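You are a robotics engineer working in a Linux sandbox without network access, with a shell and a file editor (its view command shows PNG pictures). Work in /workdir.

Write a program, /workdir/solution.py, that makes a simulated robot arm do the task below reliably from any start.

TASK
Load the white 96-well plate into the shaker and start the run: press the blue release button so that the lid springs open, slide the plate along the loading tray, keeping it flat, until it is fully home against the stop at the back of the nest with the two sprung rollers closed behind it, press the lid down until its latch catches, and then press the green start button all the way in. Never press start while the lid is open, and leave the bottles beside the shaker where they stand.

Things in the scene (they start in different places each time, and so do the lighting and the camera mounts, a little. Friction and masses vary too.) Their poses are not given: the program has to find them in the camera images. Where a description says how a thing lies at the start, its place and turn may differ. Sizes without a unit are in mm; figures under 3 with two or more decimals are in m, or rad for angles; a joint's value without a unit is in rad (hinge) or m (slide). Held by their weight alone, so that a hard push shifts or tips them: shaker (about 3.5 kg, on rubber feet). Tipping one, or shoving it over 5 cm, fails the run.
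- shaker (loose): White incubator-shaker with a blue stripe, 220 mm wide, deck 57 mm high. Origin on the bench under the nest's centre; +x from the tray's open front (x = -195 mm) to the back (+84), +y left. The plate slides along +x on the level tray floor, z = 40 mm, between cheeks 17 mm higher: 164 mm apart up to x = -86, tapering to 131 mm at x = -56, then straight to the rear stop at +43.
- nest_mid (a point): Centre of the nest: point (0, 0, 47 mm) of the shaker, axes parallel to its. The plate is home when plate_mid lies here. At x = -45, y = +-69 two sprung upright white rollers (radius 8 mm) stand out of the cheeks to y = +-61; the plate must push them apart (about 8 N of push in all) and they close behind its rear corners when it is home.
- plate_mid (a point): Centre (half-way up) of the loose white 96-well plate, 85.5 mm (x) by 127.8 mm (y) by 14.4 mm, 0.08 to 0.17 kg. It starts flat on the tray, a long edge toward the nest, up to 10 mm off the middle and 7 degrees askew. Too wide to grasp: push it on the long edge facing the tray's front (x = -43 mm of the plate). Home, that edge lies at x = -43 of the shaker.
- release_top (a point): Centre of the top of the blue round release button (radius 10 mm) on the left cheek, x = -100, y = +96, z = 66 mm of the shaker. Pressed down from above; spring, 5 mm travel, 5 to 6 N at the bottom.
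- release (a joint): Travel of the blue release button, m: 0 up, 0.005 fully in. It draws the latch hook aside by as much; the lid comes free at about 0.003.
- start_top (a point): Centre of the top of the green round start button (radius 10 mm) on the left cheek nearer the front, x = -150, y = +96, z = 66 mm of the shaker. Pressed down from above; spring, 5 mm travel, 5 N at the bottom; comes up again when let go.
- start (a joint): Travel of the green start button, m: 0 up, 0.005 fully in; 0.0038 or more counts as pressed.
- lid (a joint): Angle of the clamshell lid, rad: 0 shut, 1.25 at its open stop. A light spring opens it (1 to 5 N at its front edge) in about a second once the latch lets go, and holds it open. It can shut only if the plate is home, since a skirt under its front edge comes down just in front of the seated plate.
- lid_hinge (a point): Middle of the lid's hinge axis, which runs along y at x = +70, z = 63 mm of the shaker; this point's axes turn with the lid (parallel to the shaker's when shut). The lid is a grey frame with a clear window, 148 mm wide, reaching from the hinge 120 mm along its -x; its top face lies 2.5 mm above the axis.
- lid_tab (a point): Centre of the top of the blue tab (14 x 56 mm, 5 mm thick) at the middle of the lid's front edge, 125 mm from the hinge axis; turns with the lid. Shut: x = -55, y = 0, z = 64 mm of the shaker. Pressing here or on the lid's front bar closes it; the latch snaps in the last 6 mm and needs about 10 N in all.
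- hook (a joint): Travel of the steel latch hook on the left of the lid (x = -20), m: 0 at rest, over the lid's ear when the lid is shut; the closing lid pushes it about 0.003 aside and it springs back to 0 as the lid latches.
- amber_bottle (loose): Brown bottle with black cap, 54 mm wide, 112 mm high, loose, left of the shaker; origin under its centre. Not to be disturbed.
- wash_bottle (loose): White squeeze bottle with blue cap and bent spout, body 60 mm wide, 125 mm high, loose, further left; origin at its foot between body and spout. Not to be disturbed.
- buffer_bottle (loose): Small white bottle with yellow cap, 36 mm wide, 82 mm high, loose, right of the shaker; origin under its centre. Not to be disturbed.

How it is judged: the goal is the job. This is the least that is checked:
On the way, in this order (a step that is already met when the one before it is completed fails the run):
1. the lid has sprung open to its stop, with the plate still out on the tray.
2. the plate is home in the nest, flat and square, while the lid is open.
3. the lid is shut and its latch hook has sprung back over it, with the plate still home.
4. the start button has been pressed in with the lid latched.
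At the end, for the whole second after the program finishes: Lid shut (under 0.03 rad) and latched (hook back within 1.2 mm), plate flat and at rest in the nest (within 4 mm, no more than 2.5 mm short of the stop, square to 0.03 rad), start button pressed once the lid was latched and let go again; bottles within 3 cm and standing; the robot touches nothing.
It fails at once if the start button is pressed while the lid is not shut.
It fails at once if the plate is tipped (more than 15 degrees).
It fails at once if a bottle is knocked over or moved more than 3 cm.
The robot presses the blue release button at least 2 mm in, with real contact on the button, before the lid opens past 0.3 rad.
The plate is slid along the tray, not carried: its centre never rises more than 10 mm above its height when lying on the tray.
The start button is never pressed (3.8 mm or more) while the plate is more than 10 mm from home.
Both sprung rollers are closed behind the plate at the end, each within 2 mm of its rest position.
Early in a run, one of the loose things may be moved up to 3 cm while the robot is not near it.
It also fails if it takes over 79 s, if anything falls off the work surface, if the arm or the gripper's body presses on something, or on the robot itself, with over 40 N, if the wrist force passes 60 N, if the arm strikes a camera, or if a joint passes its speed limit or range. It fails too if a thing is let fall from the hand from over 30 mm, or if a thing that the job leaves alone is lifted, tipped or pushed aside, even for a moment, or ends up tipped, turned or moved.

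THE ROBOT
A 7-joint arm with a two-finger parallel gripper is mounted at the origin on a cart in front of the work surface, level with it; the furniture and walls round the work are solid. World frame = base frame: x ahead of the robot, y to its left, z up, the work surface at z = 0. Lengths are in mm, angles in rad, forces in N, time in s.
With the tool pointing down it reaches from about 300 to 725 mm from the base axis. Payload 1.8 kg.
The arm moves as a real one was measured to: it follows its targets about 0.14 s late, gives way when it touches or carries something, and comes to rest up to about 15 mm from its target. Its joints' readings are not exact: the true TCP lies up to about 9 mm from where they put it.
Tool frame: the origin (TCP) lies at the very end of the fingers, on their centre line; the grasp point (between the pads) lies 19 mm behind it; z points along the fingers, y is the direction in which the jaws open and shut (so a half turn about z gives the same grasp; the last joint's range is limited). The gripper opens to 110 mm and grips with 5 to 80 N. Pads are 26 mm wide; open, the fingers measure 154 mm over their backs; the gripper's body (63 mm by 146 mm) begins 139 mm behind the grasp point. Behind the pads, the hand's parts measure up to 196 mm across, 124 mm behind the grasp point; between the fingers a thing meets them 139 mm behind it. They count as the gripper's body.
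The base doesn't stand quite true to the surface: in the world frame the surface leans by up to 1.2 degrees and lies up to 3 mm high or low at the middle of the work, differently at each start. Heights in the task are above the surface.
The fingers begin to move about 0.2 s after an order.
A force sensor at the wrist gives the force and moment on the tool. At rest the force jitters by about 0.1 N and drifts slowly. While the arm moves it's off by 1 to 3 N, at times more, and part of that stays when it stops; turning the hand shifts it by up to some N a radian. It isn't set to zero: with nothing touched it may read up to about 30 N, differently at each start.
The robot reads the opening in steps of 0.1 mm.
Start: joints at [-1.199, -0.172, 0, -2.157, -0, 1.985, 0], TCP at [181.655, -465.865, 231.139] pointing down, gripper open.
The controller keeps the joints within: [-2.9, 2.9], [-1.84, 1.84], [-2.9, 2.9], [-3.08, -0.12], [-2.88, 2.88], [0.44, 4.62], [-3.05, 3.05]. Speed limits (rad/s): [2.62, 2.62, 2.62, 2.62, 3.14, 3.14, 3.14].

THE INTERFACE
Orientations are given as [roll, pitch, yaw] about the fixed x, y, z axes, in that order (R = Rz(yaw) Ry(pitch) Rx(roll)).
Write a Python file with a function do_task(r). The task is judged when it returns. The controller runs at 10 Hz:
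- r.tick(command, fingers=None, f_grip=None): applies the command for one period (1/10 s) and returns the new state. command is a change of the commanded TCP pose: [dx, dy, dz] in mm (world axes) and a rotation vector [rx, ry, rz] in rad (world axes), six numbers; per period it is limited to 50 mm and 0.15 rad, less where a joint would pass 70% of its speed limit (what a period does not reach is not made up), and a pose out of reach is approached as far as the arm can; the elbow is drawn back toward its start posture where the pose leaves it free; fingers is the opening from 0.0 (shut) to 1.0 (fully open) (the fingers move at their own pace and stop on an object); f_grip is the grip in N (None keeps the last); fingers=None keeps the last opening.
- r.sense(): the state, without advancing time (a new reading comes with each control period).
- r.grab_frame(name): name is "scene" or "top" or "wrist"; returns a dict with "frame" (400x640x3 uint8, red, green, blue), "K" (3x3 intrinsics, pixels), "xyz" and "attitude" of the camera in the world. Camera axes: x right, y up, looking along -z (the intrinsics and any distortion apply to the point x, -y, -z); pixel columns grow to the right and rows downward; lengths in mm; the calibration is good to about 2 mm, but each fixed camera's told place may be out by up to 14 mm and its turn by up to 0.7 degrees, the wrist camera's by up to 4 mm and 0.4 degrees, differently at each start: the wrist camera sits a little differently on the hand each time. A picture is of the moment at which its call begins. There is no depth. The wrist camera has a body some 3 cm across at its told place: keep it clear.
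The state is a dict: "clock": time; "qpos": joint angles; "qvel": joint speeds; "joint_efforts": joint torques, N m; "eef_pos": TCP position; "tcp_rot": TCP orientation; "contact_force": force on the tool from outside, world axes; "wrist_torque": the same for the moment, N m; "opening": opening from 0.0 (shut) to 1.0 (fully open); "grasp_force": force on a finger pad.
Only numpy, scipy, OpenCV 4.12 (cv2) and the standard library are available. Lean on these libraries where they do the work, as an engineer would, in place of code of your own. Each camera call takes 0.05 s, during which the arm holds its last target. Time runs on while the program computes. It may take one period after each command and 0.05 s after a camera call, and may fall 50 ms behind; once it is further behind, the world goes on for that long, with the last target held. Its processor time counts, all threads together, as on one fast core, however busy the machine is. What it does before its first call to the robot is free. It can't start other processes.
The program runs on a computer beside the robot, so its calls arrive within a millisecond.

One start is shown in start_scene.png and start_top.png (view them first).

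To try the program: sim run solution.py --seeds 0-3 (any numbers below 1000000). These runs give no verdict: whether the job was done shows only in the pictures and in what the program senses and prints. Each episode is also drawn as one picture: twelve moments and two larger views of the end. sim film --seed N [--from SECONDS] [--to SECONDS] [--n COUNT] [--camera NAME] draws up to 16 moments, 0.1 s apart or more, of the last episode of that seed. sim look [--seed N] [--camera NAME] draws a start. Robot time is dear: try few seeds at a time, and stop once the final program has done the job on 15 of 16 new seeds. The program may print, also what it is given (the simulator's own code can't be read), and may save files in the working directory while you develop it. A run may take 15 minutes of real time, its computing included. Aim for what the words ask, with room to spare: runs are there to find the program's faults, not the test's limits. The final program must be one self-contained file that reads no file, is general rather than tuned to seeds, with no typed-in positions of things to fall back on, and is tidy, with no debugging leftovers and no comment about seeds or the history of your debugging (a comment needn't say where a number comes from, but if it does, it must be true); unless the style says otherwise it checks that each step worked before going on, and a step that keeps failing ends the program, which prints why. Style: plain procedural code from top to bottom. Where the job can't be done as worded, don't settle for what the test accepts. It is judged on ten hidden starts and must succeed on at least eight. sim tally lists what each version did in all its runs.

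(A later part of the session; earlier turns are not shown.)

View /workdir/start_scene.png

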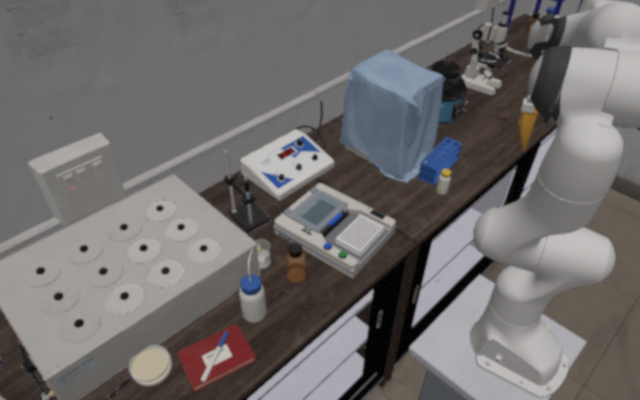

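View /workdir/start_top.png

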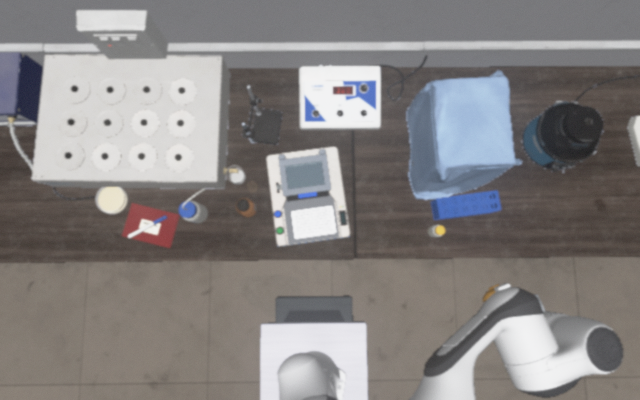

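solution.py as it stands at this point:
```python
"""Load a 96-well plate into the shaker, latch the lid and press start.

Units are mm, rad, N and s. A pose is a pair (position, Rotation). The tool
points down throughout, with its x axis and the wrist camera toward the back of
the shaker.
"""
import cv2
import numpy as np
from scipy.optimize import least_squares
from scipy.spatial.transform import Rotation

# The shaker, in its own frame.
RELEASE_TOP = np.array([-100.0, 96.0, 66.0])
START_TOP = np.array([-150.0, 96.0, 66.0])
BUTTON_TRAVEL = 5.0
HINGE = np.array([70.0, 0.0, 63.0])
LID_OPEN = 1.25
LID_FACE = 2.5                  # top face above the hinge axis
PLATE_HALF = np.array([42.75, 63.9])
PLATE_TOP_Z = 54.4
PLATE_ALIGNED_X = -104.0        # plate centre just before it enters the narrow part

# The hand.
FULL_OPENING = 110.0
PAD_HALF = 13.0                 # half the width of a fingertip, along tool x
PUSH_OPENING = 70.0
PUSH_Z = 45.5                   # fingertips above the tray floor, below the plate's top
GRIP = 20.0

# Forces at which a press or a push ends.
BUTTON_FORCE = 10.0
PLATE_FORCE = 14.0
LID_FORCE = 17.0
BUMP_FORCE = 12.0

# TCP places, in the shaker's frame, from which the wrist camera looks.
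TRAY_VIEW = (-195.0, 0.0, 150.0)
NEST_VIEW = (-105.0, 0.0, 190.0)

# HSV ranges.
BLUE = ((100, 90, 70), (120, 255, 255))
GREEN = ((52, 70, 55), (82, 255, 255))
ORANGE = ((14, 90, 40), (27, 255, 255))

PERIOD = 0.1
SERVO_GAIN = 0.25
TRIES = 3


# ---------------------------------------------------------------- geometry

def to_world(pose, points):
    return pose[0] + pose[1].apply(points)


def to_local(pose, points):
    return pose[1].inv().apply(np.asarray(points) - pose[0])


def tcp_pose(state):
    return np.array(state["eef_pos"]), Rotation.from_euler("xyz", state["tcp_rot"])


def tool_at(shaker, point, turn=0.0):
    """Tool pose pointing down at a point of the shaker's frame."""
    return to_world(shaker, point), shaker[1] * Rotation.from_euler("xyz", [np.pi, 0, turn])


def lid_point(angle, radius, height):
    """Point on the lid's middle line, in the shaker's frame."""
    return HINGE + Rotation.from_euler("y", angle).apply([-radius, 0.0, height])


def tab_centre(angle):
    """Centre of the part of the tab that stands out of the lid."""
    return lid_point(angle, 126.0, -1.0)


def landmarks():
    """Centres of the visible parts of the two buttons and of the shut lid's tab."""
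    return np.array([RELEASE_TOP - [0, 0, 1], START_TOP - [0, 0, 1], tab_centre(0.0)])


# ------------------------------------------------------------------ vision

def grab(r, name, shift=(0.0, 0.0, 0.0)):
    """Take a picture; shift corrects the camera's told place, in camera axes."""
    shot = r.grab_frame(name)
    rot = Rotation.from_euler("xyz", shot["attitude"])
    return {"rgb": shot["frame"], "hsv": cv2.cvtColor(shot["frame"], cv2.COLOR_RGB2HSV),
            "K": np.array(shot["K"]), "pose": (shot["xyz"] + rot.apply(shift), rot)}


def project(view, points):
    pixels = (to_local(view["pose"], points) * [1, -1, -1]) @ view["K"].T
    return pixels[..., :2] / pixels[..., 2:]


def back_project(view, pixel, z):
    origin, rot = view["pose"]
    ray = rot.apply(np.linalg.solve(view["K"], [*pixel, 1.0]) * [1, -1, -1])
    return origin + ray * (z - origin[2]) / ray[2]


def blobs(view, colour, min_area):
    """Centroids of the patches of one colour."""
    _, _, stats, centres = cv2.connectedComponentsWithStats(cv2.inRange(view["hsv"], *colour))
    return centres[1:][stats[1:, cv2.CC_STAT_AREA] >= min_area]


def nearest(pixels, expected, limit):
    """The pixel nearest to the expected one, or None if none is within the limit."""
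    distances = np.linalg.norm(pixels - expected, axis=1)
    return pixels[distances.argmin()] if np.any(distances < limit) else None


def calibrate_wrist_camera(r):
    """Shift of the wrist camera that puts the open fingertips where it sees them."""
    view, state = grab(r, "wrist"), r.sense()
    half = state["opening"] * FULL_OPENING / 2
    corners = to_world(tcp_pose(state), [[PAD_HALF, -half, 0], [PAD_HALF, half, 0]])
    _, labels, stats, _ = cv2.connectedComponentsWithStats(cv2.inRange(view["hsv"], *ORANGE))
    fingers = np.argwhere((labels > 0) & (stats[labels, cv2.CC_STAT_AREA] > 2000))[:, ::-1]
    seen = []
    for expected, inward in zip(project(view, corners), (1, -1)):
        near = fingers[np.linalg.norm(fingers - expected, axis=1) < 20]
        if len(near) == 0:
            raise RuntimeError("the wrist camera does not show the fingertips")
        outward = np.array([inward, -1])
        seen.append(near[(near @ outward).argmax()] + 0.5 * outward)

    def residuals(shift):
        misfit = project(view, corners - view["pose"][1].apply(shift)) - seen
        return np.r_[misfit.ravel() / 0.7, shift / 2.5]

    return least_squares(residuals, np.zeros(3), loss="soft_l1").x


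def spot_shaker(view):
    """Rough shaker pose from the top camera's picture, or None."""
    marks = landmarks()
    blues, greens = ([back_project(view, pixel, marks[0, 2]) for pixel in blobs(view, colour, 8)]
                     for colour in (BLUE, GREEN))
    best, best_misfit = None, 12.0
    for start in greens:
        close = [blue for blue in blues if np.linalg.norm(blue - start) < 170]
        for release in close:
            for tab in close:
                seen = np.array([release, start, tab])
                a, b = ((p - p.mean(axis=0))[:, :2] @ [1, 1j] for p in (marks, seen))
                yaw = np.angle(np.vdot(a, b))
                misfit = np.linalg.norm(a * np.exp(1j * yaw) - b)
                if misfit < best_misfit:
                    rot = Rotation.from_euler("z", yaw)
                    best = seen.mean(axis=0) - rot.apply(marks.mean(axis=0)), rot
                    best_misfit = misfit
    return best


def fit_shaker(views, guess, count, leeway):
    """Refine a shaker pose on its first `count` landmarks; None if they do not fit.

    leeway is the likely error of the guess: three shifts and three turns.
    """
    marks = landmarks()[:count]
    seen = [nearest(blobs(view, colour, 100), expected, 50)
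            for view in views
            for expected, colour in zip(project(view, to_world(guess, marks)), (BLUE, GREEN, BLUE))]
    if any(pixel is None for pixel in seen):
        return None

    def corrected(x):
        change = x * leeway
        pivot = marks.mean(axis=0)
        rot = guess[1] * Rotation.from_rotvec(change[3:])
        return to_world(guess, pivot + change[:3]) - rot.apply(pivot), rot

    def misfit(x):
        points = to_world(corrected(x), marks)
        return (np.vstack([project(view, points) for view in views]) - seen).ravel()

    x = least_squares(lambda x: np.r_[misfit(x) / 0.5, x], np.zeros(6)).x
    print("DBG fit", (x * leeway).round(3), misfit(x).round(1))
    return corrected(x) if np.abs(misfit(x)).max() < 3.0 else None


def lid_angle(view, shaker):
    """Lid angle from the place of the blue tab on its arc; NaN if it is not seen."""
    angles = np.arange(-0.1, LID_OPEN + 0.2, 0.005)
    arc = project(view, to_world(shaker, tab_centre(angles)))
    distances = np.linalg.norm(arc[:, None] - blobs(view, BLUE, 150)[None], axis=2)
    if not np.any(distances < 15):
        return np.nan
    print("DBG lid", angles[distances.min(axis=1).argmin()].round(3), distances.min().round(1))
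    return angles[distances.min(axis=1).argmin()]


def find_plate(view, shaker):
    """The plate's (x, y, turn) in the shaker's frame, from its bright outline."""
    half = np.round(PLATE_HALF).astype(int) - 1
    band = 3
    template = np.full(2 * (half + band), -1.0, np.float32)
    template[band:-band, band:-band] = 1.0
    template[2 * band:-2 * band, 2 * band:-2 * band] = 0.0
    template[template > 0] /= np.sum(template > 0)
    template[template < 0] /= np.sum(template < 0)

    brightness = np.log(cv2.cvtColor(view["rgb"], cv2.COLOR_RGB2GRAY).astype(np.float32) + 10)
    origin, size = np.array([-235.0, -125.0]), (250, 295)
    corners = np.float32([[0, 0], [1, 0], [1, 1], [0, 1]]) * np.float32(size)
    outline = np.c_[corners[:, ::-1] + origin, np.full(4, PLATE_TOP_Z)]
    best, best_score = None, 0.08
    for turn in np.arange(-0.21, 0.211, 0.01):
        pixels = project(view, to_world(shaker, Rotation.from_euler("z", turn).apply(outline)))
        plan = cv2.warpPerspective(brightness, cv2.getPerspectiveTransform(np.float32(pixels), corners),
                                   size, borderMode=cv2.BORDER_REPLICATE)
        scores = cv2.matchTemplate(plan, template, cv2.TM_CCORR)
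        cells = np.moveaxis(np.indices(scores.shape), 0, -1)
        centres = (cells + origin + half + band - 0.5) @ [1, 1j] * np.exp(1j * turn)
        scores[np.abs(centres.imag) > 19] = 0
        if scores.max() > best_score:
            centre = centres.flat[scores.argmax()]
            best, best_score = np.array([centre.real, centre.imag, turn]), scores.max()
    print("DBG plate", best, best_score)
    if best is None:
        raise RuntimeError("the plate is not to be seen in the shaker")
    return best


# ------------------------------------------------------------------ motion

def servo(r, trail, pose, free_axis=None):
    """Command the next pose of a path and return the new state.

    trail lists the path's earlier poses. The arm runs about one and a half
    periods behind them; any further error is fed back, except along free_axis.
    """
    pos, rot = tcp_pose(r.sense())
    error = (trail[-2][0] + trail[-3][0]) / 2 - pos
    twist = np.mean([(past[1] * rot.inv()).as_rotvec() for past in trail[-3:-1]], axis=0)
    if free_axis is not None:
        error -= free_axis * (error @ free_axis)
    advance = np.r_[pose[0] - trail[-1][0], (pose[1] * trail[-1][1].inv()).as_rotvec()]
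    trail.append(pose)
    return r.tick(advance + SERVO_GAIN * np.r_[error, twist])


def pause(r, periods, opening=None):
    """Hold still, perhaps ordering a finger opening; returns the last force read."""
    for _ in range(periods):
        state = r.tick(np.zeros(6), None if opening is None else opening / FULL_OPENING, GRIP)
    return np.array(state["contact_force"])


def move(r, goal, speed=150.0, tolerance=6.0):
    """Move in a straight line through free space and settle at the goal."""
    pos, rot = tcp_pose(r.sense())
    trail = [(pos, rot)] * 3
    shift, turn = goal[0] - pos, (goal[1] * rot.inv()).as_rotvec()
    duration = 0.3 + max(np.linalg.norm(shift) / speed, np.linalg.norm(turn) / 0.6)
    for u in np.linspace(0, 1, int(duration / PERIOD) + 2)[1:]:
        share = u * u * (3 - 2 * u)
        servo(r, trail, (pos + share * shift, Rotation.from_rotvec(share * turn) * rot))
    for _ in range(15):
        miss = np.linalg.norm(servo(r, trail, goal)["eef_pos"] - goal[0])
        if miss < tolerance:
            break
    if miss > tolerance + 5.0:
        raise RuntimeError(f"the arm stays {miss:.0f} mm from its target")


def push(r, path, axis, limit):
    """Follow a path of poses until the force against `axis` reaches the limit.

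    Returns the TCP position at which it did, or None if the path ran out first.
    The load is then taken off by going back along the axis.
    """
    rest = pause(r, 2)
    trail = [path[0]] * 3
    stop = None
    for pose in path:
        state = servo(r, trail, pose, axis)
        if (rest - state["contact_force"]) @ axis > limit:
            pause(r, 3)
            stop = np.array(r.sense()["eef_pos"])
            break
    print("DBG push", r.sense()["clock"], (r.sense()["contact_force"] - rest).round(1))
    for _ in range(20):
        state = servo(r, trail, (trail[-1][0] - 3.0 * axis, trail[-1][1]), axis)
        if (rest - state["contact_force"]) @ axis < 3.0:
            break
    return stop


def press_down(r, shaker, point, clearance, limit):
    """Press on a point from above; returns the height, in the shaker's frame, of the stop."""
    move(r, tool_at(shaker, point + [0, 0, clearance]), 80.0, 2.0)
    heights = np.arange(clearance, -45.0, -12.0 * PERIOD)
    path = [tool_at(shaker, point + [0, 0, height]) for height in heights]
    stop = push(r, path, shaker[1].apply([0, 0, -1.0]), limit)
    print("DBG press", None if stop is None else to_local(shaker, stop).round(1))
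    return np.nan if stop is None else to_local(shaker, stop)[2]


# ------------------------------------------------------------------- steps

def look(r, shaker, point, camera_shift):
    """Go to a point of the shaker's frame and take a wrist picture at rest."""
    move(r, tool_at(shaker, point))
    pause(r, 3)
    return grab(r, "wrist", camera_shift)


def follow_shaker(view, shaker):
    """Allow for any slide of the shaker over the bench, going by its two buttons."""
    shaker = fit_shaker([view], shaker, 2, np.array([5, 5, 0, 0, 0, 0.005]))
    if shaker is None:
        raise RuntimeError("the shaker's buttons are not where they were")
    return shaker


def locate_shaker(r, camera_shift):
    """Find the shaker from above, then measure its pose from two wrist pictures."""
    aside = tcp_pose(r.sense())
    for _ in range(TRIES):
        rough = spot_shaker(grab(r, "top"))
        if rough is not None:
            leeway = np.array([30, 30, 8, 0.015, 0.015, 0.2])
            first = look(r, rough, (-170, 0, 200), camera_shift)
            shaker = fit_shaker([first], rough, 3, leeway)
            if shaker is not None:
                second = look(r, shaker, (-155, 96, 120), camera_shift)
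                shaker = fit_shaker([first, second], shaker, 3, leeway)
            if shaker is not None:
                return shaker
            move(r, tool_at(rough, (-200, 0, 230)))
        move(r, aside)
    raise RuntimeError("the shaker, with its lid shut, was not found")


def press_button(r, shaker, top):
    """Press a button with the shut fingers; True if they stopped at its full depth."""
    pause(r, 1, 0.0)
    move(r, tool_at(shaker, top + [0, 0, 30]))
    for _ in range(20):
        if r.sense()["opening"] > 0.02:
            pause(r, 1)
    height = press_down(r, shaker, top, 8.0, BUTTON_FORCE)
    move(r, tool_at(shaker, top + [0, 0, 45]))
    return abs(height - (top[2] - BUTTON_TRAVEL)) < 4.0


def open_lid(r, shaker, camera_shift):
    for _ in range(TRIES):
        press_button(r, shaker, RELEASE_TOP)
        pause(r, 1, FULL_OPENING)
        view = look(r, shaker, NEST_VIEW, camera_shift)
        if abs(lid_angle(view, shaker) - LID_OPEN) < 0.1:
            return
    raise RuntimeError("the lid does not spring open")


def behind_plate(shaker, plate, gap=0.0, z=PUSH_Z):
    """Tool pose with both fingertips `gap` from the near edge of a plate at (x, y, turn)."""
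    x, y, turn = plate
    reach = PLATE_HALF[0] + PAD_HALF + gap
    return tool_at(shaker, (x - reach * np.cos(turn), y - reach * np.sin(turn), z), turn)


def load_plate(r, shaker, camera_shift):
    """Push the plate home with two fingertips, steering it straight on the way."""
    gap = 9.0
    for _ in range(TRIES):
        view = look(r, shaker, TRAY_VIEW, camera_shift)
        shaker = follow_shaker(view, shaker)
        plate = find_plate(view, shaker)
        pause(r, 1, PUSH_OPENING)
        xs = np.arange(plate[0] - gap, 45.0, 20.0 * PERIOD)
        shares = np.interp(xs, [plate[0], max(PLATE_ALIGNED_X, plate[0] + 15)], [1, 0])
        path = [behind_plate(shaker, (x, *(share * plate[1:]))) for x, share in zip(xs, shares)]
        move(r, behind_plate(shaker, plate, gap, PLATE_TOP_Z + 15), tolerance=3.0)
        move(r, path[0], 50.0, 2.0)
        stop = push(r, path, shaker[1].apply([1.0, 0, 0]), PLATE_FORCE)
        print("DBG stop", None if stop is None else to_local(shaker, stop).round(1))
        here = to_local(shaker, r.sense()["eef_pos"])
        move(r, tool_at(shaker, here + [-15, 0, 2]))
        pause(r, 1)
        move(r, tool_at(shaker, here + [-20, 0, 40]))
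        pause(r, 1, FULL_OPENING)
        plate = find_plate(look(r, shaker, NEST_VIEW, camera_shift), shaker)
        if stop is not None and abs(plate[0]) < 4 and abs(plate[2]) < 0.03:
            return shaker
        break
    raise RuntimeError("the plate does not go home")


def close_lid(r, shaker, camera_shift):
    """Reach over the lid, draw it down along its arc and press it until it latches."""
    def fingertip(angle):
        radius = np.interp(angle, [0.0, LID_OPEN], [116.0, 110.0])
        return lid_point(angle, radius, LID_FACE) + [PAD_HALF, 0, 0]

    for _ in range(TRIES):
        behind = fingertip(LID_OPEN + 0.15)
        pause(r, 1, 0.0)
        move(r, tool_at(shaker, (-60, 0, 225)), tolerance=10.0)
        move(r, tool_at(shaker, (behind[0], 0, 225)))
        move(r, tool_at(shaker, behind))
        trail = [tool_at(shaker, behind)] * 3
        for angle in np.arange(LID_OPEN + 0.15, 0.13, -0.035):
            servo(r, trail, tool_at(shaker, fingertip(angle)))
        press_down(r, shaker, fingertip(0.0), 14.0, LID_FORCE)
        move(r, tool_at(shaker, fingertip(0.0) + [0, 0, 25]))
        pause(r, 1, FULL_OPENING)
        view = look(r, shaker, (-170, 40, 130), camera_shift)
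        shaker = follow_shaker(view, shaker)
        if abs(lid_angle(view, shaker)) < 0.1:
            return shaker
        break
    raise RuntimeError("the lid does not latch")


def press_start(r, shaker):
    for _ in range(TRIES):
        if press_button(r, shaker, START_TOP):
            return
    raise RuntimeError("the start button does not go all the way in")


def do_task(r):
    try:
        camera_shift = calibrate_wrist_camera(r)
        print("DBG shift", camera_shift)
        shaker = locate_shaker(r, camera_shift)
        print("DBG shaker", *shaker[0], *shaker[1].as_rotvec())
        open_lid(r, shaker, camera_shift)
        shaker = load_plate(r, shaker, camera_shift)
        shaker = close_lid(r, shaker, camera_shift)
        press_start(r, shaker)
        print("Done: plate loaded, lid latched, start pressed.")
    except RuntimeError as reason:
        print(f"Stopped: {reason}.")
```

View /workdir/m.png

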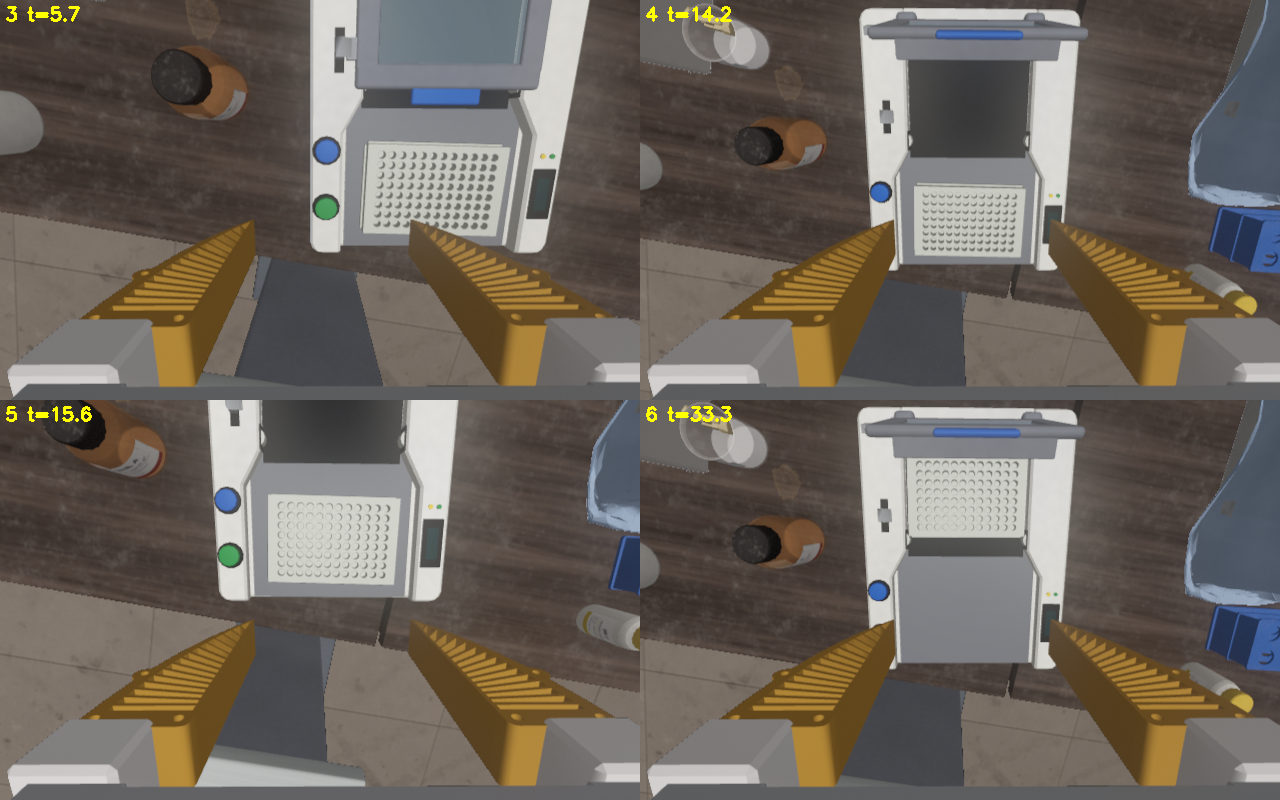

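```bash
cd /workdir; python3 - <<'E'
s=open('solution.py').read()
a=s.index("# ------------------------------------------------------------------ motion")
s=s[:a]+'''# ------------------------------------------------------------------ motion

def servo(r, trail, pose, free_axis=None, give=0.0):
    """Command the next pose of a path and return the new state.

    trail lists the path's earlier poses. The arm runs about one and a half
    periods behind them; any further error is fed back, except along free_axis.
    give is an offset from the path that the arm should take up.
    """
    pos, rot = tcp_pose(r.sense())
    error = (trail[-2][0] + trail[-3][0]) / 2 + give - pos
    twist = np.mean([(past[1] * rot.inv()).as_rotvec() for past in trail[-3:-1]], axis=0)
    if free_axis is not None:
        error -= free_axis * (error @ free_axis)
    advance = np.r_[pose[0] - trail[-1][0], (pose[1] * trail[-1][1].inv()).as_rotvec()]
    trail.append(pose)
    return r.tick(advance + SERVO_GAIN * np.r_[error, twist])


def pause(r, periods):
    for _ in range(periods):
        r.tick(np.zeros(6))


def order_fingers(r, opening):
    r.tick(np.zeros(6), opening / FULL_OPENING, GRIP)


def wrist_force(r):
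    return np.array(r.sense()["contact_force"])


def follow(r, path, tolerance):
    """Follow a path of poses, one a period, and settle at its end; give up if blocked."""
    rest = wrist_force(r)
    trail = [path[0]] * 3
    for step, pose in enumerate(path[1:] + [path[-1]] * 15):
        miss = np.linalg.norm(servo(r, trail, pose)["eef_pos"] - path[-1][0])
        load = wrist_force(r) - rest
        if np.linalg.norm(load) > BUMP_FORCE:
            for _ in range(5):
                r.tick(np.r_[6.0 * load / np.linalg.norm(load), 0, 0, 0])
            raise RuntimeError("the hand ran into something")
        if step >= len(path) - 1 and miss < tolerance:
            return
    if miss > tolerance + 5.0:
        raise RuntimeError(f"the arm stays {miss:.0f} mm from its target")


def move(r, goal, speed=150.0, tolerance=6.0):
    """Move smoothly in a straight line."""
    pos, rot = tcp_pose(r.sense())
    shift, turn = goal[0] - pos, (goal[1] * rot.inv()).as_rotvec()
    duration = 0.3 + max(np.linalg.norm(shift) / speed, np.linalg.norm(turn) / 0.6)
    u = np.linspace(0, 1, int(duration / PERIOD) + 2)
    follow(r, [(pos + share * shift, Rotation.from_rotvec(share * turn) * rot)
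               for share in u * u * (3 - 2 * u)], tolerance)


def push(r, path, axis, finished):
    """Push along a path until finished(position, force against axis), then unload.

    The hand gives way to sideways loads. Returns the TCP position at the end of
    the push and whether it finished before the path ran out.
    """
    pause(r, 2)
    rest = wrist_force(r)
    trail = [path[0]] * 3

    def advance(pose):
        load = wrist_force(r) - rest
        side = load - axis * (load @ axis)
        excess = side * (1 - SIDE_FORCE / max(np.linalg.norm(side), SIDE_FORCE))
        state = servo(r, trail, pose, axis, SIDE_GIVE * excess)
        return state["eef_pos"], (rest - wrist_force(r)) @ axis

    done = any(finished(*advance(pose)) for pose in path)
    pause(r, 3)
    stop = np.array(r.sense()["eef_pos"])
    print("DBG push", r.sense()["clock"], done, (wrist_force(r) - rest).round(1))
    for _ in range(25):
        if advance((trail[-1][0] - 3.0 * axis, trail[-1][1]))[1] < 3.0:
            break
    return stop, done


def press_down(r, shaker, point, clearance, limit):
    """Press on a point of the shaker; returns how far below it the force was reached, or NaN."""
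    move(r, tool_at(shaker, point + [0, 0, clearance]), 80.0, 2.0)
    heights = np.arange(clearance, -50.0, -12.0 * PERIOD)
    path = [tool_at(shaker, point + [0, 0, height]) for height in heights]
    stop, done = push(r, path, shaker[1].apply([0, 0, -1.0]), lambda _, force: force > limit)
    print("DBG press", (to_local(shaker, stop) - point).round(1))
    return point[2] - to_local(shaker, stop)[2] if done else np.nan


# ------------------------------------------------------------------- steps

def look(r, shaker, point, camera_shift):
    """Go to a point of the shaker's frame and take a wrist picture at rest."""
    order_fingers(r, FULL_OPENING)
    move(r, tool_at(shaker, point))
    pause(r, 3)
    return grab(r, "wrist", camera_shift)


def find_shaker(r):
    """Rough pose of the shaker from the top camera."""
    for _ in range(TRIES):
        shaker = spot_shaker(grab(r, "top"))
        if shaker is not None:
            return shaker
        pause(r, 5)
    raise RuntimeError("the top camera does not show the shaker with its lid shut")


def measure_shaker(r, rough, camera_shift):
    """Exact pose of the shut shaker from two wrist pictures."""
    for attempt in range(TRIES):
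        first = look(r, rough, np.add(SURVEY_VIEW, [0, 0, 50 * attempt]), camera_shift)
        spotted = spot_shaker(first)
        if spotted is None:
            continue
        rough = spotted
        second = look(r, rough, BUTTON_VIEW, camera_shift)
        shaker = fit_shaker([first, second], rough, 3, np.array([10, 10, 8, 0.015, 0.015, 0.1]))
        if shaker is not None:
            print("DBG shaker", *shaker[0].round(2), *shaker[1].as_rotvec().round(4))
            return shaker
    raise RuntimeError("the wrist camera cannot measure the shaker's pose")


def track_shaker(view, shaker):
    """Allow for any slide of the shaker over the bench, going by its two buttons."""
    for turn in (0.005, 0.2):
        tracked = fit_shaker([view], shaker, 2, np.array([10, 10, 0, 0, 0, turn]))
        if tracked is not None:
            return tracked
    raise RuntimeError("the shaker's buttons are no longer where they were")


def press_button(r, shaker, top):
    """Press a button with the shut fingers; returns how deep they went, or NaN."""
    order_fingers(r, 0.0)
    move(r, tool_at(shaker, top + [0, 0, 30]))
    pause(r, 2)
    if r.sense()["opening"] > 0.05:
        raise RuntimeError("the fingers do not shut")
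    depth = press_down(r, shaker, top, 10.0, BUTTON_FORCE)
    move(r, tool_at(shaker, top + [0, 0, 45]))
    return depth


def open_lid(r, shaker, camera_shift):
    """Press release until the lid is seen open; returns the shaker's measured pose."""
    for _ in range(TRIES):
        shaker = measure_shaker(r, shaker, camera_shift)
        depth = press_button(r, shaker, RELEASE_TOP)
        view = look(r, shaker, NEST_VIEW, camera_shift)
        if abs(lid_angle(view, shaker) - LID_OPEN) < 0.1:
            # Touch gives the shaker's height better than the camera does.
            if abs(depth - BUTTON_TRAVEL) < 6.0:
                shaker = to_world(shaker, [0, 0, BUTTON_TRAVEL - depth]), shaker[1]
            return shaker
    raise RuntimeError("the lid does not spring open")


def behind_plate(shaker, plate, gap=0.0, z=PUSH_Z):
    """Tool pose with both fingertips `gap` from the near edge of a plate at (x, y, turn)."""
    x, y, turn = plate
    reach = PUSH_REACH + gap
    return tool_at(shaker, (x - reach * np.cos(turn), y - reach * np.sin(turn), z), turn)


def slide_plate(r, shaker, plate):
    """Push the plate with two fingertips, steering it straight before the tray narrows.

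    Returns whether the fingers felt it meet the rear stop.
    """
    def shortfall(position):
        return -PUSH_REACH - to_local(shaker, position)[0]

    def finished(position, force):
        limit = SEAT_FORCE if shortfall(position) < 4.0 else JAM_FORCE
        return force > limit or shortfall(position) < -8.0

    gap = 9.0
    xs = np.arange(plate[0] - gap, 80.0, 20.0 * PERIOD)
    shares = np.interp(xs, [plate[0], max(PLATE_ALIGNED_X, plate[0] + 15)], [1, 0])
    path = [behind_plate(shaker, (x, *(share * plate[1:]))) for x, share in zip(xs, shares)]
    order_fingers(r, PUSH_OPENING)
    move(r, behind_plate(shaker, plate, gap, PLATE_TOP_Z + 20), tolerance=3.0)
    move(r, path[0], 30.0, 2.0)
    stop, done = push(r, path, shaker[1].apply([1.0, 0, 0]), finished)
    print("DBG stop", shortfall(stop).round(1), to_local(shaker, stop).round(1))
    x, y, _ = to_local(shaker, stop)
    move(r, tool_at(shaker, (x - 15, y, PUSH_Z + 1)), 50.0)
    move(r, tool_at(shaker, (x - 25, y, PUSH_Z + 40)), tolerance=10.0)
    return done and abs(shortfall(stop)) < 6.0


def load_plate(r, shaker, camera_shift):
    """Slide the plate until it is both felt and seen to be home."""
    for attempt in range(TRIES):
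        view = look(r, shaker, TRAY_VIEW if attempt == 0 else WIDE_VIEW, camera_shift)
        shaker = track_shaker(view, shaker)
        felt_home = slide_plate(r, shaker, find_plate(view, shaker))
        x, _, turn = find_plate(look(r, shaker, NEST_VIEW, camera_shift), shaker)
        if felt_home and abs(x) < 4.0 and abs(turn) < 0.035:
            return shaker
    raise RuntimeError("the plate does not go home")


def on_lid(angle):
    """TCP, in the shaker's frame, with the fingertips' near corner on the lid's front bar."""
    radius = np.interp(angle, [0.0, LID_OPEN], [116.0, 110.0])
    return lid_point(angle, radius, LID_FACE) + [PAD_HALF, 0, 0]


def close_lid(r, shaker, camera_shift):
    """Reach over the lid, draw it down along its arc and press it until it latches."""
    arc = [on_lid(angle) for angle in np.arange(LID_OPEN + 0.15, 0.15, -0.035)]
    for _ in range(TRIES):
        order_fingers(r, 0.0)
        move(r, tool_at(shaker, (-60, 0, OVER_LID_Z)), tolerance=10.0)
        move(r, tool_at(shaker, (arc[0][0], 0, OVER_LID_Z)))
        move(r, tool_at(shaker, arc[0]))
        follow(r, [tool_at(shaker, point) for point in arc], 15.0)
        press_down(r, shaker, on_lid(0.0), 16.0, LID_FORCE)
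        move(r, tool_at(shaker, on_lid(0.0) + [0, 0, 25]))
        # With the hand away, only the latch can keep the sprung lid down.
        view = look(r, shaker, BUTTON_VIEW, camera_shift)
        shaker = track_shaker(view, shaker)
        if abs(lid_angle(view, shaker)) < 0.08:
            return shaker
    raise RuntimeError("the lid does not latch")


def press_start(r, shaker, camera_shift):
    """Press start until it bottoms out at its full travel."""
    for _ in range(TRIES):
        if abs(press_button(r, shaker, START_TOP) - BUTTON_TRAVEL) < 1.5:
            return
        shaker = track_shaker(look(r, shaker, BUTTON_VIEW, camera_shift), shaker)
    raise RuntimeError("the start button does not go all the way in")


def do_task(r):
    try:
        camera_shift = calibrate_wrist_camera(r)
        print("DBG shift", camera_shift)
        shaker = find_shaker(r)
        shaker = open_lid(r, shaker, camera_shift)
        shaker = load_plate(r, shaker, camera_shift)
        shaker = close_lid(r, shaker, camera_shift)
        press_start(r, shaker, camera_shift)
        print("Done: plate home, lid latched, start pressed.")
    except RuntimeError as reason:
        print(f"Stopped: {reason}.")
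'''
s=s.replace('''PLATE_FORCE = 14.0
LID_FORCE = 17.0
BUMP_FORCE = 12.0
''','''SEAT_FORCE = 6.0                # plate against the rear stop
JAM_FORCE = 18.0                # plate anywhere short of it
LID_FORCE = 14.0                # on top of the lid's spring
BUMP_FORCE = 20.0               # any other move
''').replace('''TRAY_VIEW = (-195.0, 0.0, 150.0)
''','''SURVEY_VIEW = (-190.0, 0.0, 220.0)
BUTTON_VIEW = (-160.0, 96.0, 125.0)
TRAY_VIEW = (-195.0, 0.0, 150.0)
WIDE_VIEW = (-150.0, 0.0, 230.0)
''').replace('''GRIP = 20.0
''','''PUSH_REACH = PLATE_HALF[0] + PAD_HALF   # from the TCP to the pushed plate's centre
OVER_LID_Z = 225.0              # fingertips clear the open lid
GRIP = 20.0
''').replace('''SERVO_GAIN = 0.25
''','''SERVO_GAIN = 0.25               # share of the path error made up each period
SIDE_FORCE = 2.0                # sideways load borne before the hand gives way
SIDE_GIVE = 1.0                 # mm per N beyond it
''').replace("Rough shaker pose from the top camera's picture, or None.","Rough shaker pose from the triangle of its buttons and tab, or None.")
open('solution.py','w').write(s)
E
sed -i '1a np.set_printoptions(precision=3,suppress=True,linewidth=150)' wrap.py
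cat solution.py wrap.py > t.py; sim run t.py --seeds 2-3
```

```text
seed 2: ran (58.05 s, 0.45 s of it while the program computed)
  peaks (forces smoothed over 0.04 s; joint_speed as a share of its limit): {'wrist_N': 16.45, 'joint_speed': 0.29}
  printed:
    DBG shift [-0.426  3.891  0.385]
    DBG fit [-0.238  0.625  0.458 -0.014 -0.009 -0.001] [-0.6  0.2 -0.5  0.1 -0.8  0.5  0.7 -0.4  0.9 -0.4 -0.1  0.2]
    DBG shaker 622.01 -95.53 3.28 -0.0141 -0.0091 0.0262
    DBG push 10.7 True [-3.6  0.9 11.4]
    DBG press [-0.6 -0.2 -3.1]
    DBG lid 1.245 5.2
    DBG fit [ 0.158 -0.688  0.     0.     0.    -0.   ] [-0. -0.  0.  0.]
    DBG plate [-149.5   17.5    0. ] 0.31980646
    DBG push 28.3417 True [-6.4 -0.6  2.9]
    DBG stop 0.2 [-56.    0.9  45.8]
    DBG plate [-0.495  0.505 -0.01 ] 0.44263327
    DBG push 44.4583 True [-4.8  1.  15. ]
    DBG press [ 0.4  0.2 -5. ]
    DBG fit [-0.246  1.664  0.     0.     0.    -0.001] [-0.1 -0.2  0.2  0.2]
    DBG lid 0.0 0.2
    DBG push 55.0083 True [-4.2  0.3 11. ]
    DBG press [-1.6  0.1 -5. ]
    Done: plate home, lid latched, start pressed.
    LOG 18046
seed 3: ran (58.18 s, 0.28 s of it while the program computed)
  peaks (forces smoothed over 0.04 s; joint_speed as a share of its limit): {'wrist_N': 17.16, 'joint_speed': 0.26}
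  printed:
    DBG shift [ 0.818  1.259 -3.148]
    DBG fit [-0.016  0.847 -2.362 -0.019 -0.014 -0.005] [-0.4 -0.  -0.5 -0.2 -0.4  0.5  0.6 -0.2  0.7  0.  -0.3 -0. ]
    DBG shaker 594.71 -67.39 1.34 -0.0188 -0.0146 0.0383
    DBG push 10.7 True [-4.2 -0.  11.4]
    DBG press [-0.5 -0.  -3.1]
    DBG lid 1.235 6.1
    DBG fit [ 0.015 -0.64   0.     0.     0.     0.   ] [ 0.  -0.1 -0.   0.1]
    DBG plate [-148.5  -12.5    0. ] 0.32475257
    DBG push 27.9083 True [-6.7  0.3  2.4]
    DBG stop -0.5 [-55.3   1.8  45. ]
    DBG plate [-0.495  0.505 -0.01 ] 0.33731252
    DBG push 44.3417 True [-4.6  1.2 15.1]
    DBG press [ 1.5  0.3 -4.2]
    DBG fit [ 0.137  1.48   0.     0.     0.    -0.001] [-0.1 -0.2  0.2  0.3]
    DBG lid 0.0 0.2
    DBG push 55.0917 True [-4.1  0.1 10.6]
    DBG press [-1.5  0.  -5.5]
    Done: plate home, lid latched, start pressed.
    LOG 17083
seed 2 drawn, picture: /workdir/pics/film_5_2.png
seed 3 drawn, picture: /workdir/pics/film_5_3.png
2 run
```

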